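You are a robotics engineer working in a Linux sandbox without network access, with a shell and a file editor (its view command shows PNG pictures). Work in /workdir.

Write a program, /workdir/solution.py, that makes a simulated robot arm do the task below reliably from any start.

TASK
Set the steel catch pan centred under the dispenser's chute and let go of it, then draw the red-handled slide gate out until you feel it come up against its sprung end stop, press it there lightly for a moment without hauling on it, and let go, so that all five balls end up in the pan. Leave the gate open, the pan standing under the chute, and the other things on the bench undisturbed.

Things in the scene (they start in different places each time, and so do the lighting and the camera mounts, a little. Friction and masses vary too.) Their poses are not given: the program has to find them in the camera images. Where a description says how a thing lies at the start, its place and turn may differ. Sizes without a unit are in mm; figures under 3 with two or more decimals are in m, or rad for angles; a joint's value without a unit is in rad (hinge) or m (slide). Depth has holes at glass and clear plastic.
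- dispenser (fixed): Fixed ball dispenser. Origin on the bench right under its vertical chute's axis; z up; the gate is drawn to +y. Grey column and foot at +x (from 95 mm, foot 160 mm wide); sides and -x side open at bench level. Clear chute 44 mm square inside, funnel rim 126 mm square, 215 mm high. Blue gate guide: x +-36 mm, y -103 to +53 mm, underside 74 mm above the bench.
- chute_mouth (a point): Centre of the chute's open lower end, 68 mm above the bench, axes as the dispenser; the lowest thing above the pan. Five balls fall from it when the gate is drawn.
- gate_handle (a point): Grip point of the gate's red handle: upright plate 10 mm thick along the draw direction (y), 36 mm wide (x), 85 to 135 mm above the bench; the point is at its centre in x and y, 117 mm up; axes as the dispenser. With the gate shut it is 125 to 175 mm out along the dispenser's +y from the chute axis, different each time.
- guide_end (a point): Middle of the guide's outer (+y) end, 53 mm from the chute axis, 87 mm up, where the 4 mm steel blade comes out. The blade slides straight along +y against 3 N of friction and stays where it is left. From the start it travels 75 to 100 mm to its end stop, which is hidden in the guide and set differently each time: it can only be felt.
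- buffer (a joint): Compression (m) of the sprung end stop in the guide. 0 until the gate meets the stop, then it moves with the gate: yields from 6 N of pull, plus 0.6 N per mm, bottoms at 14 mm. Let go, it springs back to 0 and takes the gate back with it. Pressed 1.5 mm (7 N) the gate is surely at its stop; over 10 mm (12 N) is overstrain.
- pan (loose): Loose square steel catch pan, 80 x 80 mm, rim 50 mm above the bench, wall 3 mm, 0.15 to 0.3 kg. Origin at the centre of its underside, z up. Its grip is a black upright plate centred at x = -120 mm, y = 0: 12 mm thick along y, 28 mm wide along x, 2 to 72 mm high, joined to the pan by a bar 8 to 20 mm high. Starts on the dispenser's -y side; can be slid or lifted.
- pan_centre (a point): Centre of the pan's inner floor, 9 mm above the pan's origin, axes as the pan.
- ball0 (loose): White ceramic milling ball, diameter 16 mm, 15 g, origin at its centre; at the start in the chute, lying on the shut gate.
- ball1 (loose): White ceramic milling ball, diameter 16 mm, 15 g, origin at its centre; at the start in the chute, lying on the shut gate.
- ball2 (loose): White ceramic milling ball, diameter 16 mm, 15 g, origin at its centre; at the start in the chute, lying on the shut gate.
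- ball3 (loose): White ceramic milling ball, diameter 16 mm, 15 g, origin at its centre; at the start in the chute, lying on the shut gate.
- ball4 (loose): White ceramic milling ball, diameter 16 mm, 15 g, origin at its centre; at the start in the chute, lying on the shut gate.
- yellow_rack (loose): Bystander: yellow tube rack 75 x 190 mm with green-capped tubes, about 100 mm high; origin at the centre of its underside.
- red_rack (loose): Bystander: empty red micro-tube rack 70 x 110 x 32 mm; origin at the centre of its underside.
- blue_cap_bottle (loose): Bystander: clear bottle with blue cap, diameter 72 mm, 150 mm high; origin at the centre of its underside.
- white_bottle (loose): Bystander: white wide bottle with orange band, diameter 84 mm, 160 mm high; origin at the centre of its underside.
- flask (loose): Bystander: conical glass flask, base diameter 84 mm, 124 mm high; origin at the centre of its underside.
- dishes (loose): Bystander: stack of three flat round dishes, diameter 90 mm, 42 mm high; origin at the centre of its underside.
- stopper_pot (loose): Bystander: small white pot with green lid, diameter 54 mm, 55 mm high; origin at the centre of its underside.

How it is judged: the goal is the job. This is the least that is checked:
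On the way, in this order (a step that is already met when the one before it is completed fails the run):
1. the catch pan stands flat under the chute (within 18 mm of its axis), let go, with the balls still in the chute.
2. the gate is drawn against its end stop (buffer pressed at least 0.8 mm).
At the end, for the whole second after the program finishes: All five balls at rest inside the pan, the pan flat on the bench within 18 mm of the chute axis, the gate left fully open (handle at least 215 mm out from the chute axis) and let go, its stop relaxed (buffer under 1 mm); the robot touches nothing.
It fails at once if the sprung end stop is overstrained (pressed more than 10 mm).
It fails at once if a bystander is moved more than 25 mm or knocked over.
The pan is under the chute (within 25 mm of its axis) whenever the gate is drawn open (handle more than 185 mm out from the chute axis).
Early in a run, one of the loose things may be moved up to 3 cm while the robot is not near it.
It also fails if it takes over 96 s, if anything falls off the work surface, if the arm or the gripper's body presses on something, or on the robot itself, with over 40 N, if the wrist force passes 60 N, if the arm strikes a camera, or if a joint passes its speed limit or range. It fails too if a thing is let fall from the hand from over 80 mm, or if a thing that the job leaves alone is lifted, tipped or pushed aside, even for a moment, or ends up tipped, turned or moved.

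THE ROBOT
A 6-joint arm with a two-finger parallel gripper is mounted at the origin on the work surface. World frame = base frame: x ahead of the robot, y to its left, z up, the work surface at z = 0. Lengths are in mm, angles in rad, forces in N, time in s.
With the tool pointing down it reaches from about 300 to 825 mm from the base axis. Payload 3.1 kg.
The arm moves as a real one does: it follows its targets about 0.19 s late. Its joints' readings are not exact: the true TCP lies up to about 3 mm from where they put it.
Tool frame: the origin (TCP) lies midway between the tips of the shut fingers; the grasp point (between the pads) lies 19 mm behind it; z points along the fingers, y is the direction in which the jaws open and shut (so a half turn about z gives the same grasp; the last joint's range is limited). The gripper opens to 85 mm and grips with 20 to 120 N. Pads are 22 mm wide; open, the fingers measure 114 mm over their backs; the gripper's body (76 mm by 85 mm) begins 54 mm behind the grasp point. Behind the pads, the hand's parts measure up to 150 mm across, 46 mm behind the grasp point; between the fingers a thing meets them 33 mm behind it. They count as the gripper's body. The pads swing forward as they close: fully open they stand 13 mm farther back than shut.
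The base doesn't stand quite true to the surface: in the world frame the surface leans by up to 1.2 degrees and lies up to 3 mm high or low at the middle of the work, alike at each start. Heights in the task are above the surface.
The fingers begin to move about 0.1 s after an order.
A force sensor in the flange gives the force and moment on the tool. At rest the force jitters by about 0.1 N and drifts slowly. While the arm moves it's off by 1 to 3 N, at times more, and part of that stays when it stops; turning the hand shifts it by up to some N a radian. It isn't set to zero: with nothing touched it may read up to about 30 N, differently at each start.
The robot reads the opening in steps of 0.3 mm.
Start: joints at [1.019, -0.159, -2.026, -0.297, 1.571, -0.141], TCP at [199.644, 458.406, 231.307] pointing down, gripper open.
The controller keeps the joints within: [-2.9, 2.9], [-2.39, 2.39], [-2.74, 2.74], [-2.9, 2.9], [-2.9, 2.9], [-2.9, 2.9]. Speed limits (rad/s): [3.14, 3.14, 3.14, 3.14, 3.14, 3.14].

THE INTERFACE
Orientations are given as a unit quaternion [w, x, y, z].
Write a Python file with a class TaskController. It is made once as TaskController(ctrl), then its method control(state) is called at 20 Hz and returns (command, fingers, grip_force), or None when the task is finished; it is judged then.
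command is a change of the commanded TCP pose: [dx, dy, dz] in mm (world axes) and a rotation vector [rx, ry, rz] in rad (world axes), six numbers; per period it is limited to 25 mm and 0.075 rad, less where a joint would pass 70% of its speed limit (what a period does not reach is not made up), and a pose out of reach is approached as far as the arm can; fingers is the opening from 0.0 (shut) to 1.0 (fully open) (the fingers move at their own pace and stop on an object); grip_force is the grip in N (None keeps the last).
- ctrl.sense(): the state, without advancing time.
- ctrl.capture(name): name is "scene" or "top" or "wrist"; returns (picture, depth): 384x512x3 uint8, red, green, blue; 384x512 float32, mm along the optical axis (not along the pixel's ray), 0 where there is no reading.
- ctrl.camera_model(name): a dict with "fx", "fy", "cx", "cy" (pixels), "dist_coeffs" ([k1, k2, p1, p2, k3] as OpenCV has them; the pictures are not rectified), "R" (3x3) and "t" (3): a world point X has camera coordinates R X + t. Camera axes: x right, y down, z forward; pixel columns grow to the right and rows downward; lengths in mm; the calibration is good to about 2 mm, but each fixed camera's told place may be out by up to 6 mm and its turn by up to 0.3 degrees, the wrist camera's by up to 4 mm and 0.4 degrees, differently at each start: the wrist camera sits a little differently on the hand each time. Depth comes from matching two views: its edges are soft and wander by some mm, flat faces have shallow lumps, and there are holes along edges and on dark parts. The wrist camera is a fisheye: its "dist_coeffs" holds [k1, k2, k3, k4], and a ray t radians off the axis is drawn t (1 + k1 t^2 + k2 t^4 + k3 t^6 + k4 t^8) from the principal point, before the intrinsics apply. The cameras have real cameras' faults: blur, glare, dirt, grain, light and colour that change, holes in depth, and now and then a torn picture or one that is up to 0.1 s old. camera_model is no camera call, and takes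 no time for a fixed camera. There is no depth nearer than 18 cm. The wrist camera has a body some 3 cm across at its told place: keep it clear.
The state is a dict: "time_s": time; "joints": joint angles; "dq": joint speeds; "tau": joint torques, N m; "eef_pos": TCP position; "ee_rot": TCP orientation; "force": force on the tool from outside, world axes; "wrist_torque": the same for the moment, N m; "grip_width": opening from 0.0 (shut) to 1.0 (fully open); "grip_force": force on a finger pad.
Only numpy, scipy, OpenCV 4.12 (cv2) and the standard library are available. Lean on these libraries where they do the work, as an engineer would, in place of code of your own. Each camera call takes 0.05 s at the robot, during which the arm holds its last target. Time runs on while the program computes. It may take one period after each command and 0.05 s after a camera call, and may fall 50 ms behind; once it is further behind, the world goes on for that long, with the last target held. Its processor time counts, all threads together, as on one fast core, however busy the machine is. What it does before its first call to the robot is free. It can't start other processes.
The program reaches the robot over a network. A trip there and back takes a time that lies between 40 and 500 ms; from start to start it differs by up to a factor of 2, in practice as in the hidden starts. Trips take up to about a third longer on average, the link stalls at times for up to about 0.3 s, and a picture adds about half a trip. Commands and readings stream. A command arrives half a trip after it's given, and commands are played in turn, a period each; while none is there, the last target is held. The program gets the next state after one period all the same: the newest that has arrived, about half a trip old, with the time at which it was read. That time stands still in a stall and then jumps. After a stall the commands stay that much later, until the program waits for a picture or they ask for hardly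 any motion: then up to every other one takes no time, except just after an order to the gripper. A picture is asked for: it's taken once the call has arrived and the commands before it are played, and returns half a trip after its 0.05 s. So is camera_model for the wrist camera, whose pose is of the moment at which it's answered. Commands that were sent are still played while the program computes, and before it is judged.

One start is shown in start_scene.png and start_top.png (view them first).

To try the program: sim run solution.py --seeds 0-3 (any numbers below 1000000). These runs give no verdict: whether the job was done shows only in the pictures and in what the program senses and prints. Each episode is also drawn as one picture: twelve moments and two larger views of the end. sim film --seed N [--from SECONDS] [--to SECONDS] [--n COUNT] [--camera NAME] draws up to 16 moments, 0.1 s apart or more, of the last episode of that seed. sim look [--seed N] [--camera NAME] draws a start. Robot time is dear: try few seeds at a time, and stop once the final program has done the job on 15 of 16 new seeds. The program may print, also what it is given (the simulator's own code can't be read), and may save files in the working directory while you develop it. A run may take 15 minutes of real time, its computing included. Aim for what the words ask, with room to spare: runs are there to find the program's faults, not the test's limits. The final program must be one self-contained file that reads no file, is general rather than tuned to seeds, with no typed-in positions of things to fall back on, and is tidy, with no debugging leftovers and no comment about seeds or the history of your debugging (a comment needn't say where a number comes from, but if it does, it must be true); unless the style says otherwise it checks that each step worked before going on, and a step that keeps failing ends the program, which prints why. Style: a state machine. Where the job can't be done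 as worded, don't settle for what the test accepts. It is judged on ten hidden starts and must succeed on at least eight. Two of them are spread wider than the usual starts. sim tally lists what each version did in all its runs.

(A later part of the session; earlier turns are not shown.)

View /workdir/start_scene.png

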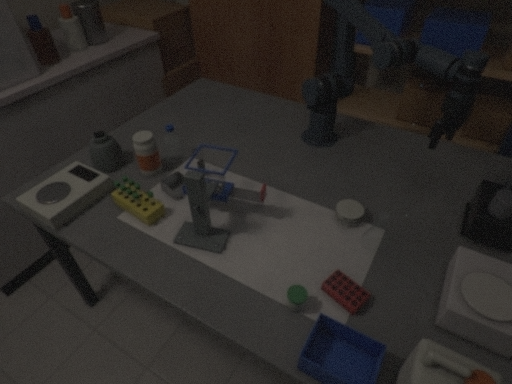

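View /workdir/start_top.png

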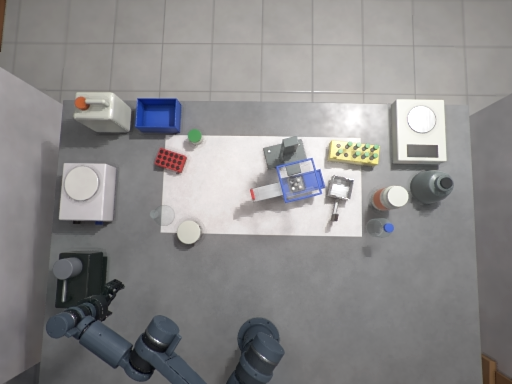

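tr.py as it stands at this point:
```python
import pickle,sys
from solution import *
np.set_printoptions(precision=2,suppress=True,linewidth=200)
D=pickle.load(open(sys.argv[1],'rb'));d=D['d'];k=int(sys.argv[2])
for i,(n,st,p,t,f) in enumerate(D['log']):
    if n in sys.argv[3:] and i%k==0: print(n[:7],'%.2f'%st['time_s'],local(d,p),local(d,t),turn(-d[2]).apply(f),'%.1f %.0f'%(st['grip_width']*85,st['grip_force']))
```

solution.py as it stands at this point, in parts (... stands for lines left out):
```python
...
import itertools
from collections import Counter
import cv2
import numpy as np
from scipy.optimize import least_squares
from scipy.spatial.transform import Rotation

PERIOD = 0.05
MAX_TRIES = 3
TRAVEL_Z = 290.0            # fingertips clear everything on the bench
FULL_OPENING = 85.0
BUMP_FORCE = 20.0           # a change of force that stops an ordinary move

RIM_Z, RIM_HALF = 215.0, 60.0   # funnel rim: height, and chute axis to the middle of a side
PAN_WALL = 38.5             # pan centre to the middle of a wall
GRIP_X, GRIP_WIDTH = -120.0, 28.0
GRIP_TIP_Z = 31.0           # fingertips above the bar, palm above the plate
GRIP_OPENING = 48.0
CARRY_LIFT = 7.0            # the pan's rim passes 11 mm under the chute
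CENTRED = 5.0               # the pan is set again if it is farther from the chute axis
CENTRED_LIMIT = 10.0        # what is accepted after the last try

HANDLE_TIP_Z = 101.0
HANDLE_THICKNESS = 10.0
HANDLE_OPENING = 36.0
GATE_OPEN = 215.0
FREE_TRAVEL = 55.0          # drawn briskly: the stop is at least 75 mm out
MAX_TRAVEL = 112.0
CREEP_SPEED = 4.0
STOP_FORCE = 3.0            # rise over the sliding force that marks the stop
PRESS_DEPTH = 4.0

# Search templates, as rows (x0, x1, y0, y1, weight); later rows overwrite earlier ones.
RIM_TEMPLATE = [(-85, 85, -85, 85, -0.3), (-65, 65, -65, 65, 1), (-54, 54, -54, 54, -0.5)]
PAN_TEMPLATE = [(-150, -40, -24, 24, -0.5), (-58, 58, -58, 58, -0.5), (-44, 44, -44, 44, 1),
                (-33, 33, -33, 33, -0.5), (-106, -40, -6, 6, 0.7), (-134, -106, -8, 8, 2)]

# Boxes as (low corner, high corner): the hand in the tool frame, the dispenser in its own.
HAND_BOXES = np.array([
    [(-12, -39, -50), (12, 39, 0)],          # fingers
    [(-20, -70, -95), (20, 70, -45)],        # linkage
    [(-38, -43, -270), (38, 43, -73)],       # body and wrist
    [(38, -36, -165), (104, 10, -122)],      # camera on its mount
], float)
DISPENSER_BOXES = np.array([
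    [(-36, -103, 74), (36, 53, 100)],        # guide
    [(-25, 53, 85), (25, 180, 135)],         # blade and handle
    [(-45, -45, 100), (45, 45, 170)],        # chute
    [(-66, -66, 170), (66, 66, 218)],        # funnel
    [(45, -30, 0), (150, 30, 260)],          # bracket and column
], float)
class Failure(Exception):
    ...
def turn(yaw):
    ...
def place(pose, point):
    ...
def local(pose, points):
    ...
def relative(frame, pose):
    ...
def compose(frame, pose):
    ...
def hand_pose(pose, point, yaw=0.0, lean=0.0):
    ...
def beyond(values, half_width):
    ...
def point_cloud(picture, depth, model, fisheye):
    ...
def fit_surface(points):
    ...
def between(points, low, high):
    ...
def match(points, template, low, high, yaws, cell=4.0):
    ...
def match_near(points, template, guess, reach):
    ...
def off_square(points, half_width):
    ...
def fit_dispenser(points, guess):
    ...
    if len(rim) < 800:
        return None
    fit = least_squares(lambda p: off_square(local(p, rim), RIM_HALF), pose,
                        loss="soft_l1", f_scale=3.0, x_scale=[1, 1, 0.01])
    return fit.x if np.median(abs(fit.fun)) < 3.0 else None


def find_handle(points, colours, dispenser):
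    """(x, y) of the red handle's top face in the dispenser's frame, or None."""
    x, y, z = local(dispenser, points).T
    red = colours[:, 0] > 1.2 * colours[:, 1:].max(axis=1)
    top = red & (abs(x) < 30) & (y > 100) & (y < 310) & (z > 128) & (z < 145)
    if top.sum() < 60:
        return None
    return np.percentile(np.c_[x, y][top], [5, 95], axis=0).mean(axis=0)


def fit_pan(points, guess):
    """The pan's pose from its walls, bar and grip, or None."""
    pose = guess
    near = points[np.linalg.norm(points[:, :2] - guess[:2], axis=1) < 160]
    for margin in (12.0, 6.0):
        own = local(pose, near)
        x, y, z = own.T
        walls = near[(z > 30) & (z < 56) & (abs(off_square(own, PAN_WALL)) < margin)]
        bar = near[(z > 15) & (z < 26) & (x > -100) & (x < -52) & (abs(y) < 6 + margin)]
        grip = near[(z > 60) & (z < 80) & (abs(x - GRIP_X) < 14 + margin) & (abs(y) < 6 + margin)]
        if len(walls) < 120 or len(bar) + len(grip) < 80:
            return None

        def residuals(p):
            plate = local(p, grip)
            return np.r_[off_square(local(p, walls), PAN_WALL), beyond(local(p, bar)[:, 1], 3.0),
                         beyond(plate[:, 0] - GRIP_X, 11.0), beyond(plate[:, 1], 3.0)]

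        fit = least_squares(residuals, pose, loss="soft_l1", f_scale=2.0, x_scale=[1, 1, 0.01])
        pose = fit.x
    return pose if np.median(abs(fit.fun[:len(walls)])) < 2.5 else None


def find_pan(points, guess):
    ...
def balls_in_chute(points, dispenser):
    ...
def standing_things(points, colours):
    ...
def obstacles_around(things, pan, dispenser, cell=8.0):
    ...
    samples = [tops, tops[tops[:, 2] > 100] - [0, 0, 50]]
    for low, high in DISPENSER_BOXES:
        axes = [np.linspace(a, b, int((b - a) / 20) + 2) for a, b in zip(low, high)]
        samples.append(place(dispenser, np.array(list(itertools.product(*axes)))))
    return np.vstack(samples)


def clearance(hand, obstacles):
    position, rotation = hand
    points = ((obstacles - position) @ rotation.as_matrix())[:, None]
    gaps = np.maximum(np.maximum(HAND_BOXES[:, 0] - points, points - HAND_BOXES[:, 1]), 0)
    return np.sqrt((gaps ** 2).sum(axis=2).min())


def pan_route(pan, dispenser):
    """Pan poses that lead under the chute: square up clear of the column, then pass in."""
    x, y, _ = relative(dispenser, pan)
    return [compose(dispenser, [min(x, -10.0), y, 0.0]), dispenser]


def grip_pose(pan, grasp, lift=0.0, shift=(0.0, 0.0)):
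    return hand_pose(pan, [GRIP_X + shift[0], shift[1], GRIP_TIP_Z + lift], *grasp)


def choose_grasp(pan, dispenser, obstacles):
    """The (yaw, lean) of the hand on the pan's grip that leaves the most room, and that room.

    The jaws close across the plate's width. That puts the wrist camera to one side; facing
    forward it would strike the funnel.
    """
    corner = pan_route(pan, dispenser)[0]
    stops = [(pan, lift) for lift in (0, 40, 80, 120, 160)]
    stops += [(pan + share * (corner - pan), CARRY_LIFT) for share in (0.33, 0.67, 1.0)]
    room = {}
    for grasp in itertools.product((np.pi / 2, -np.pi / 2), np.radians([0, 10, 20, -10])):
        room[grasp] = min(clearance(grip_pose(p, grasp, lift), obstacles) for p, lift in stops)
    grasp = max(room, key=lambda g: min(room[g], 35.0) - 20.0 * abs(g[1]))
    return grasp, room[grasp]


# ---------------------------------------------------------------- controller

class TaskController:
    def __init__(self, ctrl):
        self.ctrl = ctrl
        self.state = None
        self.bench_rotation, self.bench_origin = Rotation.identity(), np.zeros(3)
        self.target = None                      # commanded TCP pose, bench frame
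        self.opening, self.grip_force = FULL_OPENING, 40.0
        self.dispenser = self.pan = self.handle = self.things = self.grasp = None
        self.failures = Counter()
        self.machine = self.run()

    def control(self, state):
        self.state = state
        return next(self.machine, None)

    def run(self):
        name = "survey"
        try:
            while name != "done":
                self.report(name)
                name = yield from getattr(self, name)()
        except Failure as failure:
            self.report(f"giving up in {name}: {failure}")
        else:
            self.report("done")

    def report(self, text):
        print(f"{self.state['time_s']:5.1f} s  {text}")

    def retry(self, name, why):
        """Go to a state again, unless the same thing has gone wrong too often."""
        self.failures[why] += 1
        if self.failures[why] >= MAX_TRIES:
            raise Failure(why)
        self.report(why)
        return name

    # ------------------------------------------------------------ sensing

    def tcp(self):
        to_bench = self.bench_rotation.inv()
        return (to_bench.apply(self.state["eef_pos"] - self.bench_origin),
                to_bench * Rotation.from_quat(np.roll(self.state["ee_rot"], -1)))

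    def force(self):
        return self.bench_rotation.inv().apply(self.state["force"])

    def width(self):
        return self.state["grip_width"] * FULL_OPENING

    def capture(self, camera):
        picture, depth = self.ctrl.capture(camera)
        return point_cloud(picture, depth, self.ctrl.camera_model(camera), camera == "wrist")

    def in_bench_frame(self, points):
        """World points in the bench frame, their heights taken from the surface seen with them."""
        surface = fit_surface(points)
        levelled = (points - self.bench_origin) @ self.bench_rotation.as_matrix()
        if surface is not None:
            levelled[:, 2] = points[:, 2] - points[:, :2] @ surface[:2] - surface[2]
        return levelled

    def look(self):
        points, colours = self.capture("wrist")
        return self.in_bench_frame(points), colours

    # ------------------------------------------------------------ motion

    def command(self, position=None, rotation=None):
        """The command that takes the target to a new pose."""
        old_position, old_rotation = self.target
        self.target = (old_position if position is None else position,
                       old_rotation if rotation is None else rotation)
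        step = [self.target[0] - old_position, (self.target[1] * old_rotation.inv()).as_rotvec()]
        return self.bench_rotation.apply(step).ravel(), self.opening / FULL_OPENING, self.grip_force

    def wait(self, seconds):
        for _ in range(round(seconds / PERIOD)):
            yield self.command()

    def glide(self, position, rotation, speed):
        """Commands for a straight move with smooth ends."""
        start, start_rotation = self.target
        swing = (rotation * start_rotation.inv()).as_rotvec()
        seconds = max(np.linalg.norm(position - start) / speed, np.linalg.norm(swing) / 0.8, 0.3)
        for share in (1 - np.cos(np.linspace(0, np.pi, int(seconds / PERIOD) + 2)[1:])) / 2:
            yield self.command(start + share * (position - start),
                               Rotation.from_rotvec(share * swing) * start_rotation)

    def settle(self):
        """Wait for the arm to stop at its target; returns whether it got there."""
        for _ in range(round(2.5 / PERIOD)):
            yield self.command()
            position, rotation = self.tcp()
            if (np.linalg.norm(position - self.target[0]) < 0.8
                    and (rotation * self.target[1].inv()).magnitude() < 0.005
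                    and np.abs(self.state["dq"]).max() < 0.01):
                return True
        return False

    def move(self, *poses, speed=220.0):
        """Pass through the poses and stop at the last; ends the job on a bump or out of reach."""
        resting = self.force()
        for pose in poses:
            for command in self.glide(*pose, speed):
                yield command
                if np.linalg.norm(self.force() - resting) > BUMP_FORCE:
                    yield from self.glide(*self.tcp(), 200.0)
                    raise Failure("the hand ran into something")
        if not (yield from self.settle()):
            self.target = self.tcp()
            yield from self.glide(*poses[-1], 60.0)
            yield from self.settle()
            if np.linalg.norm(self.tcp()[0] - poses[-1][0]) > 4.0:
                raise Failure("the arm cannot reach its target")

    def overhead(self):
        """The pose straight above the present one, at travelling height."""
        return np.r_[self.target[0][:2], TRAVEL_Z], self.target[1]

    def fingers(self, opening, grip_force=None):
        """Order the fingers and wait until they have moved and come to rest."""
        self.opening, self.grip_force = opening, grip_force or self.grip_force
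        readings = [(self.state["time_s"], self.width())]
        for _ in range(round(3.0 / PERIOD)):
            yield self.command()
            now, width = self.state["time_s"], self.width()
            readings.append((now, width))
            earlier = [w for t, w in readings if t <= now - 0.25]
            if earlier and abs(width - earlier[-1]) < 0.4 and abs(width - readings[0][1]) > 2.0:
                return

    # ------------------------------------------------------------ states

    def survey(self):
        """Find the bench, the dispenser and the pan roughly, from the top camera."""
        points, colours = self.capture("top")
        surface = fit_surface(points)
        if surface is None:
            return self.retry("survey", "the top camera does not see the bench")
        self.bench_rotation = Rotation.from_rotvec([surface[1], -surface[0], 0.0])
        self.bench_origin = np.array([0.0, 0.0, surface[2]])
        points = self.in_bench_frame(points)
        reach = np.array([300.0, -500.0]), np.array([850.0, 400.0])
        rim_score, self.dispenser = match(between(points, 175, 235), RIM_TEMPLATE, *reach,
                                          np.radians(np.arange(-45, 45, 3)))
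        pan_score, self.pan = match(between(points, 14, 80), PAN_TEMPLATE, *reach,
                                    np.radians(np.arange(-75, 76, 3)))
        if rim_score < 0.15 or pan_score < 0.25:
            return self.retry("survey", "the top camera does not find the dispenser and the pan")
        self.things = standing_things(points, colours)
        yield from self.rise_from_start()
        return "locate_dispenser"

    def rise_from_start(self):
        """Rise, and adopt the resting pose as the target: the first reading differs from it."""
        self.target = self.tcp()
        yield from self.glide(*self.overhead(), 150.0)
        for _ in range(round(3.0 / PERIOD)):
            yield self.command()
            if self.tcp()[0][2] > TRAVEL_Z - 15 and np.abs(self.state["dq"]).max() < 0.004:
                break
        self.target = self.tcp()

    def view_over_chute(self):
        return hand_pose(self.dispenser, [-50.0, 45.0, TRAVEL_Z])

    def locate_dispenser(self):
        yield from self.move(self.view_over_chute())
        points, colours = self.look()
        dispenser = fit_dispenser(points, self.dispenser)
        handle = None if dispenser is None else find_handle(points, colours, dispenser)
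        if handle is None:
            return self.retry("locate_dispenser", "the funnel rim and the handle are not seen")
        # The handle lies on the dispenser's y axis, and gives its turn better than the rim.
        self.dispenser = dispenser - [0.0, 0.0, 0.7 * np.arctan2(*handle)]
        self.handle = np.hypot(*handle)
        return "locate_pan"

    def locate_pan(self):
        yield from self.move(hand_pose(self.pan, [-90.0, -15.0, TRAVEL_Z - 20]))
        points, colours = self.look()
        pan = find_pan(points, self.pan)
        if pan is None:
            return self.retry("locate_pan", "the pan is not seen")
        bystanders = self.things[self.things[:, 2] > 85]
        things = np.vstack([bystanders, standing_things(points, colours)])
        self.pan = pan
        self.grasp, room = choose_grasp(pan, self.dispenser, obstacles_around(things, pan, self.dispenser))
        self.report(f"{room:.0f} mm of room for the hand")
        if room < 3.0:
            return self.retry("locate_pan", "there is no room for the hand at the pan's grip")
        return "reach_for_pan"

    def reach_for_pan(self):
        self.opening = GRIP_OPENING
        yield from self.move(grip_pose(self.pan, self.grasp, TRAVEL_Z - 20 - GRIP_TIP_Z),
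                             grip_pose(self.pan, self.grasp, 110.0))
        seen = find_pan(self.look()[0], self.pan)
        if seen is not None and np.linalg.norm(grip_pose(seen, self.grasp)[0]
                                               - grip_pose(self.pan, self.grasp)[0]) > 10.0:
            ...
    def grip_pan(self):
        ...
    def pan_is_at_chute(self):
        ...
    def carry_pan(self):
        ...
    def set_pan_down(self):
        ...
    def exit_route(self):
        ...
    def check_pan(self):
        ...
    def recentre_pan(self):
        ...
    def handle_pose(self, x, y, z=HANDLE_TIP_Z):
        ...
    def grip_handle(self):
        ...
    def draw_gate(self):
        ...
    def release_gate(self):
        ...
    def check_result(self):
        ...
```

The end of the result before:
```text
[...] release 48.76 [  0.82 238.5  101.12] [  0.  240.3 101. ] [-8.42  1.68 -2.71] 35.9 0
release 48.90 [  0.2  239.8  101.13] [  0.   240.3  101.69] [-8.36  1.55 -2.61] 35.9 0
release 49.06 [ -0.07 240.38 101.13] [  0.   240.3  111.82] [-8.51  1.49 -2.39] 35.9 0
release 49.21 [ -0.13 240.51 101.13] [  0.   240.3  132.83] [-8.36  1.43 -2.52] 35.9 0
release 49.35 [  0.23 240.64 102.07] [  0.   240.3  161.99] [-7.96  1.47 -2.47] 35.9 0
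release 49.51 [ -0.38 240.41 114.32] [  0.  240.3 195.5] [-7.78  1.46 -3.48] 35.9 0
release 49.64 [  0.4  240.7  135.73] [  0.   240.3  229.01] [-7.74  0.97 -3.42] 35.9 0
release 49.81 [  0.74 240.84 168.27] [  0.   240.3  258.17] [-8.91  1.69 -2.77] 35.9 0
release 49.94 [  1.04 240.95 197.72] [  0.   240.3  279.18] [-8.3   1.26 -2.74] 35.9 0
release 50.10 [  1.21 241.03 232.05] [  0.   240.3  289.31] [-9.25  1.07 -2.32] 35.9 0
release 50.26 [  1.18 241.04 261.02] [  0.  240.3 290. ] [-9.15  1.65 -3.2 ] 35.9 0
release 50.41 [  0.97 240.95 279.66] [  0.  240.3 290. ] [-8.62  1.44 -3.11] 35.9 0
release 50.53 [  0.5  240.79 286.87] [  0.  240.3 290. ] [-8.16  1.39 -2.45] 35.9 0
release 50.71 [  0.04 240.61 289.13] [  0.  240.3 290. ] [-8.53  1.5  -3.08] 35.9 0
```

```bash
cd /workdir; cat > ed.py <<'E'
s=open('solution.py').read()
def rep(a,b):
    global s
    assert s.count(a)==1,(s.count(a),a)
    s=s.replace(a,b)
def span(a,b,new):
    global s
    i=s.index(a); j=s.index(b,i) if b else len(s)
    s=s[:i]+new+s[j:]
span('FREE_TRAVEL =','# Search templates','''FREE_TRAVEL = 58.0          # drawn briskly: the stop is at least 75 mm out
MAX_TRAVEL = 120.0
CREEP_SPEED = 4.0
STOP_STEP = 3.0             # the stop yields at this much more pull than sliding takes
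STOP_RATE = 0.6             # and stiffens by this per mm
PRESS_DEPTH = 4.0
PRESS_RISE_LIMIT = 6.5      # pull, over the sliding force, at which pressing goes no further

# The arm's geometry, from a fit of TCP poses to joint readings.
SHOULDER_HEIGHT, WRIST_OFFSET, WRIST_LINK, TOOL_LENGTH = 234.2, 70.3, 207.7, 232.5
ELBOW_SPAN = (152.0, 680.0)  # usable distances from the shoulder to the fourth joint
LAST_JOINT_LIMIT = 2.8

''')
span('def find_handle','def fit_pan','''def find_handle(points, dispenser):
    """(x, y) of the top face of the gate's handle in the dispenser's frame, or None."""
    top = between(local(dispenser, points), 129, 143)[:, :2]
    top = top[(abs(top[:, 0]) < 30) & (top[:, 1] > 100) & (top[:, 1] < 310)]
    if len(top) < 60:
        return None
    top = top[abs(top[:, 1] - np.median(top[:, 1])) < 12]
    low, high = np.percentile(top, [5, 95], axis=0)
    return (low + high) / 2 if 27 < high[0] - low[0] < 40 else None


''')
span('def clearance','def grip_pose','''def clearance(hand, obstacles):
    """Least distance from the hand to an obstacle; negative if one is inside it."""
    position, rotation = hand
    points = ((obstacles - position) @ rotation.as_matrix())[:, None]
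    gaps = np.maximum(HAND_BOXES[:, 0] - points, points - HAND_BOXES[:, 1])
    return (np.linalg.norm(np.maximum(gaps, 0), axis=2) + np.minimum(gaps.max(axis=2), 0)).min()


def within_reach(hand):
    """Whether the elbow and the last joint stay inside their ranges."""
    position, rotation = hand
    to_camera, _, approach = rotation.as_matrix().T
    wrist = position - TOOL_LENGTH * approach
    heading = np.arctan2(wrist[1], wrist[0]) - np.arcsin(WRIST_OFFSET / np.hypot(*wrist[:2]))
    across = turn(heading).apply([0.0, 1.0, 0.0])
    link = np.cross(approach, across)
    link /= np.linalg.norm(link)
    span = np.linalg.norm(wrist - WRIST_LINK * link - WRIST_OFFSET * across - [0, 0, SHOULDER_HEIGHT])
    return ELBOW_SPAN[0] < span < ELBOW_SPAN[1] and to_camera @ link > np.cos(LAST_JOINT_LIMIT)


def squaring_up_pose(pan, dispenser):
    """Where the pan, turned square and clear of the column, starts its pass under the guide."""
    x, y, _ = relative(dispenser, pan)
    return compose(dispenser, [np.clip(x, -60.0, -10.0), max(y, -155.0), 0.0])


''')
span('    corner = pan_route','# ---------------------------------------------------------------- controller','''    squared = squaring_up_pose(pan, dispenser)
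    stops = [(pan, lift) for lift in range(0, 201, 40)]
    stops += [(pan + share * (squared - pan), CARRY_LIFT) for share in (0.25, 0.5, 0.75, 1.0)]
    room = {}
    for grasp in itertools.product((np.pi / 2, -np.pi / 2), np.radians([0, 10, 20, -10])):
        hands = [grip_pose(pose, grasp, lift) for pose, lift in stops]
        if all(map(within_reach, hands + [grip_pose(dispenser, grasp)])):
            room[grasp] = min(clearance(hand, obstacles) for hand in hands)
    if not room:
        raise Failure("the pan's grip is out of the arm's reach")
    grasp = max(room, key=lambda g: min(room[g], 35.0) - 20.0 * abs(g[1]))
    return grasp, room[grasp]


''')
rep('''        self.dispenser = self.pan = self.handle = self.things = self.grasp = None
''','''        self.things = None                      # points on everything that stands on the bench
        self.dispenser = self.pan = self.pan_goal = self.grasp = None
        self.handle = None                      # the handle's distance from the chute axis
        self.drawn_from = None                  # (measured, commanded) TCP at the shut gate
        self.stop_travel = self.sliding_pull = None
''')
rep('''    def look(self):
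        points, colours = self.capture("wrist")
        return self.in_bench_frame(points), colours
''','''    def look(self):
        points, colours = self.capture("wrist")
        return self.in_bench_frame(points), colours

    def look_at_gate(self):
        """From over the chute: the points seen, the dispenser and the handle (None if unseen)."""
        yield from self.move(self.viewpoint(self.dispenser, -50.0, 45.0))
        points, _ = self.look()
        dispenser = fit_dispenser(points, self.dispenser)
        return points, dispenser, None if dispenser is None else find_handle(points, dispenser)

    def viewpoint(self, pose, x, y, lean=0.0):
        """A pose to look from; it shifts after each failure, so glare and dirt fall elsewhere."""
        shift = (0.0, 18.0, -18.0)[sum(self.failures.values()) % 3]
        return hand_pose(pose, [x, y + shift, TRAVEL_Z], lean=lean)

    def draw_axis(self):
        return turn(self.dispenser[2]).apply([0.0, 1.0, 0.0])

    def gate_reading(self):
        """How far the gate has been drawn, and the pull on it (with the sensor's offset)."""
        axis = self.draw_axis()
        return (self.tcp()[0] - self.drawn_from[0]) @ axis, -self.force() @ axis
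''')
rep('''            if (np.linalg.norm(position - self.target[0]) < 0.8
                    and (rotation * self.target[1].inv()).magnitude() < 0.005''','''            if (np.linalg.norm(position - self.target[0]) < 1.5
                    and (rotation * self.target[1].inv()).magnitude() < 0.008''')
rep('''    # ------------------------------------------------------------ states
''','''    def rise_from_start(self):
        """Rise, and adopt the resting pose as the target: the first reading differs from it."""
        self.target = self.tcp()
        yield from self.glide(*self.overhead(), 150.0)
        for _ in range(round(3.0 / PERIOD)):
            yield self.command()
            if self.tcp()[0][2] > TRAVEL_Z - 15 and np.abs(self.state["dq"]).max() < 0.004:
                break
        self.target = self.tcp()

    def exit_route(self):
        """From the pan's grip under the dispenser: sideways off the plate, back, and up."""
        return [grip_pose(self.pan, self.grasp, lift, shift) for lift, shift in
                ((22.0, (0.0, -30.0)), (60.0, (-40.0, -30.0)), (TRAVEL_Z - 50, (-40.0, -30.0)))]

    def handle_route(self):
        """Down well clear of the funnel, then over the handle from the side.

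        It ends a little beyond the handle, so the closing fingers cannot force the gate shut.
        """
        at, clear = self.handle + 1.5, max(self.handle + 1.5, 160.0)
        return [hand_pose(self.dispenser, point) for point in (
            (-42.0, clear, TRAVEL_Z), (-42.0, clear, HANDLE_TIP_Z),
            (-42.0, at, HANDLE_TIP_Z), (0.0, at, HANDLE_TIP_Z))]

    def shift_gate(self, distance, speed):
        yield from self.glide(self.target[0] + distance * self.draw_axis(), self.target[1], speed)

    def steady_gate_reading(self):
        """The gate reading once the commands on their way have been played."""
        since = self.state["time_s"]
        readings = []
        for _ in range(round(3.0 / PERIOD)):
            yield self.command()
            readings.append((self.state["time_s"], *self.gate_reading()))
            recent = np.array([r[1:] for r in readings if r[0] > readings[-1][0] - 0.3])
            if readings[-1][0] > since + 1.0 and np.ptp(recent[:, 0]) < 0.2:
                break
        return np.median(recent, axis=0)

    # ------------------------------------------------------------ states
''')
span('        reach = np.array([300.0',None,'''        low, high = np.array([300.0, -500.0]), np.array([850.0, 400.0])
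        score, self.dispenser = match(between(points, 175, 235), RIM_TEMPLATE, low, high,
                                      np.radians(np.arange(-45, 45, 3)))
        if score < 0.15:
            return self.retry("survey", "the top camera does not find the dispenser")
        pan_side = points[local(self.dispenser, points)[:, 1] < 0]
        score, self.pan = match(between(pan_side, 14, 80), PAN_TEMPLATE, low, high,
                                np.radians(np.arange(-75, 76, 3)))
        if score < 0.25:
            return self.retry("survey", "the top camera does not find the pan")
        self.things = standing_things(points, colours)
        yield from self.rise_from_start()
        return "locate_dispenser"

    def locate_dispenser(self):
        _, dispenser, handle = yield from self.look_at_gate()
        if handle is None:
            return self.retry("locate_dispenser", "the funnel rim and the handle are not seen")
        # The handle lies on the dispenser's y axis, which helps to fix the turn.
        self.dispenser = dispenser - [0.0, 0.0, 0.5 * np.arctan2(*handle)]
        self.handle = np.hypot(*handle)
        self.pan_goal = self.dispenser
        return "locate_pan"

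    def locate_pan(self):
        yield from self.move(self.viewpoint(self.pan, -90.0, -15.0))
        points, colours = self.look()
        pan = find_pan(points, self.pan)
        if pan is None:
            return self.retry("locate_pan", "the pan is not seen")
        self.pan = pan
        things = np.vstack([between(self.things, 85, np.inf), standing_things(points, colours)])
        obstacles = obstacles_around(things, pan, self.dispenser)
        self.grasp, room = choose_grasp(pan, self.dispenser, obstacles)
        self.report(f"{room:.0f} mm of room for the hand")
        if room < 0.0:
            return self.retry("locate_pan", "there is no room for the hand at the pan's grip")
        return "reach_for_pan"

    def reach_for_pan(self):
        """Come down to the grip, looking once more on the way in case the pan has been moved."""
        self.opening = GRIP_OPENING
        at_grip = grip_pose(self.pan, self.grasp)
        yield from self.move(grip_pose(self.pan, self.grasp, TRAVEL_Z - GRIP_TIP_Z),
                             grip_pose(self.pan, self.grasp, 110.0))
        seen = find_pan(self.look()[0], self.pan)
        if seen is not None and np.linalg.norm(grip_pose(seen, self.grasp)[0] - at_grip[0]) > 10.0:
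            self.pan = seen
            yield from self.move(self.overhead())
            return self.retry("locate_pan", "the pan has moved")
        yield from self.move(at_grip, speed=70.0)
        return "grip_pan"

    def grip_pan(self):
        yield from self.fingers(0.0, 60.0)
        if abs(self.width() - GRIP_WIDTH) < 4.0:
            return "carry_pan"
        yield from self.fingers(GRIP_OPENING)
        if self.pan_is_at_chute():
            yield from self.move(*self.exit_route(), speed=150.0)
            return self.retry("check_pan", "the fingers missed the pan's grip")
        yield from self.move(self.overhead(), speed=120.0)
        return self.retry("locate_pan", "the fingers missed the pan's grip")

    def pan_is_at_chute(self):
        return np.linalg.norm(self.pan[:2] - self.dispenser[:2]) < 50.0

    def carry_pan(self):
        route = [self.pan, self.pan_goal]
        if not self.pan_is_at_chute():
            route.insert(1, squaring_up_pose(self.pan, self.dispenser))
        yield from self.glide(*grip_pose(self.pan, self.grasp, CARRY_LIFT), 15.0)
        yield from self.move(*[grip_pose(p, self.grasp, CARRY_LIFT) for p in route], speed=90.0)
        if abs(self.width() - GRIP_WIDTH) > 4.0:
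            raise Failure("the pan slipped out of the fingers")
        self.pan = self.pan_goal
        return "set_pan_down"

    def set_pan_down(self):
        """Lower until the bench takes the pan, let go and withdraw."""
        carrying = self.force()[2]
        for lift in np.arange(CARRY_LIFT, -5.0, -CREEP_SPEED * PERIOD):
            yield self.command(*grip_pose(self.pan, self.grasp, lift))
            if self.force()[2] - carrying > 5.0:
                yield self.command(np.r_[self.target[0][:2], self.tcp()[0][2]])
                break
        yield from self.fingers(GRIP_OPENING)
        if self.width() < GRIP_WIDTH + 8.0:
            raise Failure("the fingers did not let go of the pan")
        yield from self.move(*self.exit_route(), speed=150.0)
        return "check_pan"

    def check_pan(self):
        """Measure the pan against the funnel rim in one picture, so that camera errors cancel."""
        yield from self.move(self.viewpoint(self.dispenser, -148.0, -10.0, lean=0.44))
        points, _ = self.look()
        dispenser = fit_dispenser(points, self.dispenser)
        pan = None if dispenser is None else fit_pan(points, dispenser)
        if pan is None:
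            return self.retry("check_pan", "the pan is not seen under the chute")
        correction = dispenser[:2] - pan[:2]
        miss = np.linalg.norm(correction)
        self.report(f"the pan stands {miss:.1f} mm from the chute axis")
        why = "the pan is off centre"
        if miss < (CENTRED_LIMIT if self.failures[why] else CENTRED):
            return "grip_handle"
        if miss > CENTRED_LIMIT:        # too far for calibration: it is not where it was left
            self.pan = pan
        self.pan_goal = np.r_[self.pan[:2] + correction, self.dispenser[2]]
        return self.retry("return_to_pan", why)

    def return_to_pan(self):
        route = self.exit_route()[::-1]
        yield from self.move(*route[:2])
        yield from self.move(route[2], grip_pose(self.pan, self.grasp), speed=60.0)
        return "grip_pan"

    def grip_handle(self):
        self.opening = HANDLE_OPENING
        route = self.handle_route()
        yield from self.move(*route[:2])
        yield from self.move(*route[2:], speed=60.0)
        self.drawn_from = self.tcp()[0], self.target[0]
        yield from self.fingers(0.0, 20.0)
        if abs(self.width() - HANDLE_THICKNESS) < 4.0:
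            return "draw_gate"
        yield from self.fingers(HANDLE_OPENING)
        yield from self.move(*route[::-1], speed=120.0)
        _, dispenser, handle = yield from self.look_at_gate()
        if handle is not None:
            self.dispenser, self.handle = dispenser, handle[1]
        return self.retry("grip_handle", "the fingers missed the handle")

    def draw_gate(self):
        """Draw the gate over the part of its travel where the stop cannot be."""
        yield from self.shift_gate(FREE_TRAVEL, 20.0)
        travel, _ = yield from self.steady_gate_reading()
        if travel < FREE_TRAVEL - 10.0 or abs(self.width() - HANDLE_THICKNESS) > 4.0:
            raise Failure("the gate does not follow the hand")
        return "feel_for_stop"

    def feel_for_stop(self):
        """Creep on until the pull steps up over what sliding took in the last few mm."""
        readings = {}
        while (self.target[0] - self.drawn_from[1]) @ self.draw_axis() < MAX_TRAVEL:
            yield self.command(self.target[0] + CREEP_SPEED * PERIOD * self.draw_axis())
            readings[self.state["time_s"]] = self.gate_reading()
            travel, pull = np.array(list(readings.values())).T
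            sliding = pull[(travel > travel[-1] - 12.0) & (travel < travel[-1] - 1.0)]
            if len(sliding) >= 5 and np.median(pull[-3:]) - np.median(sliding) > 0.8 * STOP_STEP:
                self.sliding_pull = np.median(sliding)
                # The hand stalls at the stop while the pull builds up.
                self.stop_travel = travel[pull < self.sliding_pull + 0.5 * STOP_STEP][-1]
                return "press_stop"
        raise Failure("no end stop was felt")

    def press_stop(self):
        """Press a few mm into the stop, in steps because the arm gives, and hold a moment."""
        for steps_left in (3, 2, 1, 0):
            travel, pull = yield from self.steady_gate_reading()
            depth, rise = travel - self.stop_travel, pull - self.sliding_pull
            if depth > PRESS_DEPTH - 0.7 or rise > PRESS_RISE_LIMIT or not steps_left:
                break
            yield from self.shift_gate(min(1.3 * (PRESS_DEPTH - depth), 4.0), 8.0)
        self.report(f"stop {self.stop_travel:.0f} mm out, pressed {depth:.1f} mm "
                    f"with {rise:.1f} N more than sliding took")
        if rise < 0.6 * (STOP_STEP + STOP_RATE * depth):
            return self.retry("feel_for_stop", "what was felt does not spring like the stop")
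        if depth < 1.5:
            raise Failure("the gate is stuck on something that does not yield")
        yield from self.wait(0.5)
        return "release_gate"

    def release_gate(self):
        """Ease back until the stop has relaxed, so the gate is not flung, and let go."""
        at_stop = self.drawn_from[1] + (self.stop_travel + 0.5) * self.draw_axis()
        yield from self.glide(at_stop, self.target[1], 10.0)
        yield from self.wait(0.5)
        yield from self.fingers(HANDLE_OPENING)
        if self.width() < HANDLE_THICKNESS + 15.0:
            raise Failure("the fingers did not let go of the handle")
        yield from self.move(self.overhead(), speed=150.0)
        return "check_result"

    def check_result(self):
        points, dispenser, handle = yield from self.look_at_gate()
        if handle is None:
            return self.retry("check_result", "the open gate is not seen")
        self.report(f"the handle stands {handle[1]:.0f} mm out, "
                    f"{handle[1] - self.handle:.0f} mm from shut")
        if handle[1] < GATE_OPEN:
            raise Failure("the gate is not fully open")
        if balls_in_chute(points, dispenser):
            return self.retry("check_result", "a ball is still in the chute")
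        return "done"
''')
rep('TRAVEL_Z = 290.0','TRAVEL_Z = 285.0')
open('solution.py','w').write(s)
E
python3 ed.py
cat >> devtail.py <<'E'
    def check_result(s):
        n=yield from super().check_result()
        if n=='done' and AUDIT:
            s.opening=GRIP_OPENING
            yield from s.return_to_pan(); yield from s.fingers(0.,60.)
            out=compose(s.dispenser,[-60,-120,0])
            yield from s.move(grip_pose(s.pan,s.grasp,6),grip_pose(out,s.grasp,6),grip_pose(out,s.grasp,1),speed=90)
            yield from s.fingers(GRIP_OPENING)
            yield from s.move(s.overhead(),hand_pose(out,[-90,-15,250]))
        return n
E
cat > go.sh <<'E'
(cat solution.py; echo "AUDIT=${2:-0}"; cat devtail.py) > dev.py; sim run dev.py --seeds $1
E
sh go.sh 0-2 1
```

```text
seed 0: ran (67.91 s, 0.23 s of it while the program computed)
  peaks (forces smoothed over 0.04 s; joint_speed as a share of its limit): {'wrist_N': 11.13, 'joint_speed': 0.46}
  printed:
      0.0 s  survey
      1.5 s  locate_dispenser
      4.2 s  locate_pan
      6.8 s  44 mm of room for the hand
      6.8 s  reach_for_pan
       disp [ 5.8415e+02  9.4500e+01 -2.9000e-01] pan [ 4.8425e+02 -1.9002e+02 -3.0000e-01] rel [-1.5560e+01 -3.0115e+02 -1.0000e-02] handle 160.3 grasp [1.57 0.  ]
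     13.2 s  grip_pan
     13.9 s  carry_pan
     18.6 s  set_pan_down
     24.3 s  check_pan
     27.2 s  the pan stands 0.9 mm from the chute axis
     27.2 s  grip_handle
     32.8 s  draw_gate
     36.7 s  feel_for_stop
     44.3 s  press_stop
     46.9 s  stop 87 mm out, pressed 4.5 mm with 5.9 N more than sliding took
     47.4 s  release_gate
     50.9 s  check_result
     52.5 s  the handle stands 246 mm out, 86 mm from shut
     66.5 s  done
    /workdir/data/r584_94.pkl
seed 1: ran (67.36 s, 0.26 s of it while the program computed)
  peaks (forces smoothed over 0.04 s; joint_speed as a share of its limit): {'wrist_N': 9.23, 'joint_speed': 0.42}
  printed:
      0.0 s  survey
      1.5 s  locate_dispenser
      4.5 s  locate_pan
      6.8 s  81 mm of room for the hand
      6.8 s  reach_for_pan
       disp [6.9082e+02 1.2907e+02 2.7000e-01] pan [ 6.0735e+02 -1.3034e+02  4.0000e-02] rel [-150.22 -227.35   -0.23] handle 148.1 grasp [1.57 0.  ]
     13.1 s  grip_pan
     13.8 s  carry_pan
     18.4 s  set_pan_down
     24.2 s  check_pan
     27.2 s  the pan stands 2.1 mm from the chute axis
     27.2 s  grip_handle
     32.5 s  draw_gate
     36.5 s  feel_for_stop
     43.4 s  press_stop
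     46.0 s  stop 83 mm out, pressed 4.1 mm with 5.7 N more than sliding took
     46.5 s  release_gate
     50.1 s  check_result
     51.5 s  the handle stands 234 mm out, 86 mm from shut
     65.9 s  done
    /workdir/data/r690_129.pkl
seed 2: ran (72.01 s, 0.26 s of it while the program computed)
  peaks (forces smoothed over 0.04 s; joint_speed as a share of its limit): {'wrist_N': 9.62, 'joint_speed': 0.44}
  printed:
      0.0 s  survey
      1.7 s  locate_dispenser
      4.8 s  locate_pan
      7.7 s  39 mm of room for the hand
      7.7 s  reach_for_pan
       disp [ 6.0412e+02 -1.0970e+01 -2.5000e-01] pan [ 5.6554e+02 -2.0720e+02  7.0000e-02] rel [  10.32 -199.72    0.32] handle 148.8 grasp [1.57 0.  ]
     14.6 s  grip_pan
     15.3 s  carry_pan
     19.9 s  set_pan_down
     25.7 s  check_pan
     28.6 s  the pan stands 0.3 mm from the chute axis
     28.6 s  grip_handle
     34.3 s  draw_gate
     38.2 s  feel_for_stop
     47.8 s  press_stop
     50.2 s  stop 95 mm out, pressed 4.3 mm with 5.4 N more than sliding took
     50.7 s  release_gate
     54.3 s  check_result
     56.0 s  the handle stands 241 mm out, 93 mm from shut
     70.5 s  done
    /workdir/data/r604_-10.pkl
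seed 0 drawn, picture: /workdir/pics/film_12_0.png
seed 1 drawn, picture: /workdir/pics/film_12_1.png
seed 2 drawn, picture: /workdir/pics/film_12_2.png
3 run
```

```bash
cd /workdir; cat > ends.py <<'E'
import cv2,sys,numpy as np
ims=[cv2.imread(f)[675:] for f in sys.argv[1:]]
if len(ims)>3:
    if len(ims)%2: ims.append(ims[0]*0)
    ims=[np.hstack(ims[i:i+2]) for i in range(0,len(ims),2)]
cv2.imwrite('pics/ends.png',np.vstack(ims))
E
python3 ends.py pics/film_12_[012].png; python3 tr.py data/r690_129.pkl 3 press_stop release_gate | head -40; sim film --seed 2 --from 18 --to 24 --n 8 --camera scene; sim film --seed 2 --from 31 --to 35 --n 8 --camera wrist
```

View /workdir/pics/ends.png

```text
press_s 43.41 [  0.42 232.16 101.08] [  0. 235. 101.] [ -2.53 -12.73  -5.08] 9.8 29
press_s 43.56 [  0.43 232.56 101.07] [  0. 235. 101.] [ -2.62 -13.05  -5.12] 9.8 29
press_s 43.71 [  0.44 232.93 101.06] [  0. 235. 101.] [ -2.57 -13.47  -5.13] 9.8 29
press_s 43.85 [  0.44 233.01 101.06] [  0. 235. 101.] [ -2.34 -13.47  -5.14] 9.8 29
press_s 44.01 [  0.44 233.03 101.06] [  0. 235. 101.] [ -2.61 -13.65  -5.06] 9.8 29
press_s 44.16 [  0.44 233.04 101.06] [  0. 235. 101.] [ -2.73 -13.6   -4.91] 9.8 29
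press_s 44.31 [  0.44 233.04 101.06] [  0. 235. 101.] [ -2.6  -13.53  -5.09] 9.8 29
press_s 44.45 [  0.44 233.04 101.06] [  0.   235.09 101.  ] [ -2.65 -13.45  -5.1 ] 9.8 29
press_s 44.59 [  0.44 233.04 101.06] [  0.   236.37 101.  ] [ -2.51 -13.56  -5.02] 9.8 29
press_s 44.75 [  0.44 233.04 101.06] [  0.   238.16 101.  ] [ -2.71 -13.45  -5.09] 9.8 29
press_s 44.88 [  0.46 233.53 101.05] [  0.   238.98 101.  ] [ -3.26 -14.43  -4.85] 9.8 29
press_s 45.04 [  0.48 234.91 101.02] [  0.   238.98 101.  ] [ -3.44 -14.84  -4.49] 9.8 29
press_s 45.19 [  0.49 235.86 101.  ] [  0.   238.98 101.  ] [ -4.13 -15.23  -4.18] 9.8 29
press_s 45.36 [  0.5  236.14 101.  ] [  0.   238.98 101.  ] [ -4.05 -15.31  -3.92] 9.8 29
press_s 45.48 [  0.5  236.18 101.  ] [  0.   238.98 101.  ] [ -4.06 -15.4   -4.04] 9.8 29
press_s 45.64 [  0.5  236.19 101.  ] [  0.   238.98 101.  ] [ -3.91 -15.43  -4.15] 9.8 29
press_s 45.80 [  0.5  236.19 101.  ] [  0.   238.98 101.  ] [ -4.2  -15.44  -4.08] 9.8 29
press_s 45.95 [  0.5  236.19 101.  ] [  0.   238.98 101.  ] [ -4.22 -15.55  -3.99] 9.8 29
press_s 46.10 [  0.5  236.19 101.  ] [  0.   238.98 101.  ] [ -3.94 -15.44  -4.06] 9.8 29
press_s 46.25 [  0.5  236.19 101.  ] [  0.   238.98 101.  ] [ -4.33 -15.52  -3.98] 9.8 29
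press_s 46.40 [  0.5  236.19 101.  ] [  0.   238.98 101.  ] [ -4.1  -15.35  -3.98] 9.8 29
release 46.56 [  0.5  236.19 101.  ] [  0.   238.61 101.  ] [ -4.33 -15.5   -4.04] 9.8 29
release 46.70 [  0.5  236.19 101.  ] [  0.   236.92 101.  ] [ -4.39 -15.56  -3.86] 9.8 29
release 46.86 [  0.5  236.19 101.  ] [  0.  234.8 101. ] [ -4.26 -15.41  -4.04] 9.8 29
release 47.01 [  0.5  236.19 101.  ] [  0.  233.5 101. ] [ -4.25 -15.48  -3.85] 9.8 29
release 47.14 [  0.5  236.19 101.  ] [ -0.  233.4 101. ] [ -4.25 -15.42  -4.03] 9.8 29
release 47.29 [  0.52 236.1  100.99] [ -0.  233.4 101. ] [ -4.91 -15.18  -3.61] 9.8 29
release 47.44 [  0.57 235.69 100.97] [ -0.  233.4 101. ] [ -6.77 -15.02  -3.09] 9.8 29
release 47.60 [  0.59 235.63 100.97] [ -0.  233.4 101. ] [ -6.98 -14.97  -2.98] 9.8 29
release 47.76 [  0.59 235.62 100.97] [ -0.  233.4 101. ] [ -7.13 -15.12  -3.08] 9.8 29
release 47.88 [  0.53 236.01 100.97] [ -0.  233.4 101. ] [ -5.87 -10.9   -3.81] 14.2 4
release 48.05 [ -0.31 240.21 101.05] [ -0.  233.4 101. ] [-4.4  -6.97 -2.61] 35.9 0
release 48.20 [ -0.79 240.68 100.68] [ -0.  233.4 101. ] [-3.76 -6.81 -2.92] 35.9 0
release 48.35 [ -1.14 238.1   99.46] [ -0.   233.4  103.89] [-4.62 -6.71 -2.84] 35.9 0
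release 48.50 [ -0.63 235.24  99.54] [ -0.   233.4  118.57] [-4.4  -6.33 -2.85] 35.9 0
release 48.64 [  0.21 233.89 102.13] [ -0.  233.4 143.7] [-5.18 -6.64 -3.52] 35.9 0
release 48.81 [ -2.33 232.88 109.86] [ -0.   233.4  175.76] [-5.04 -6.91 -4.38] 35.9 0
release 48.96 [ -0.78 232.92 132.99] [ -0.   233.4  210.24] [-4.84 -7.03 -3.13] 35.9 0
release 49.11 [ -0.49 233.05 161.76] [ -0.  233.4 242.3] [-4.5  -7.24 -3.32] 35.9 0
release 49.26 [ -0.08 233.21 195.07] [ -0.   233.4  267.43] [-4.3  -7.03 -3.36] 35.9 0
picture: /workdir/pics/part_0_2.png
picture: /workdir/pics/part_1_2.png
```

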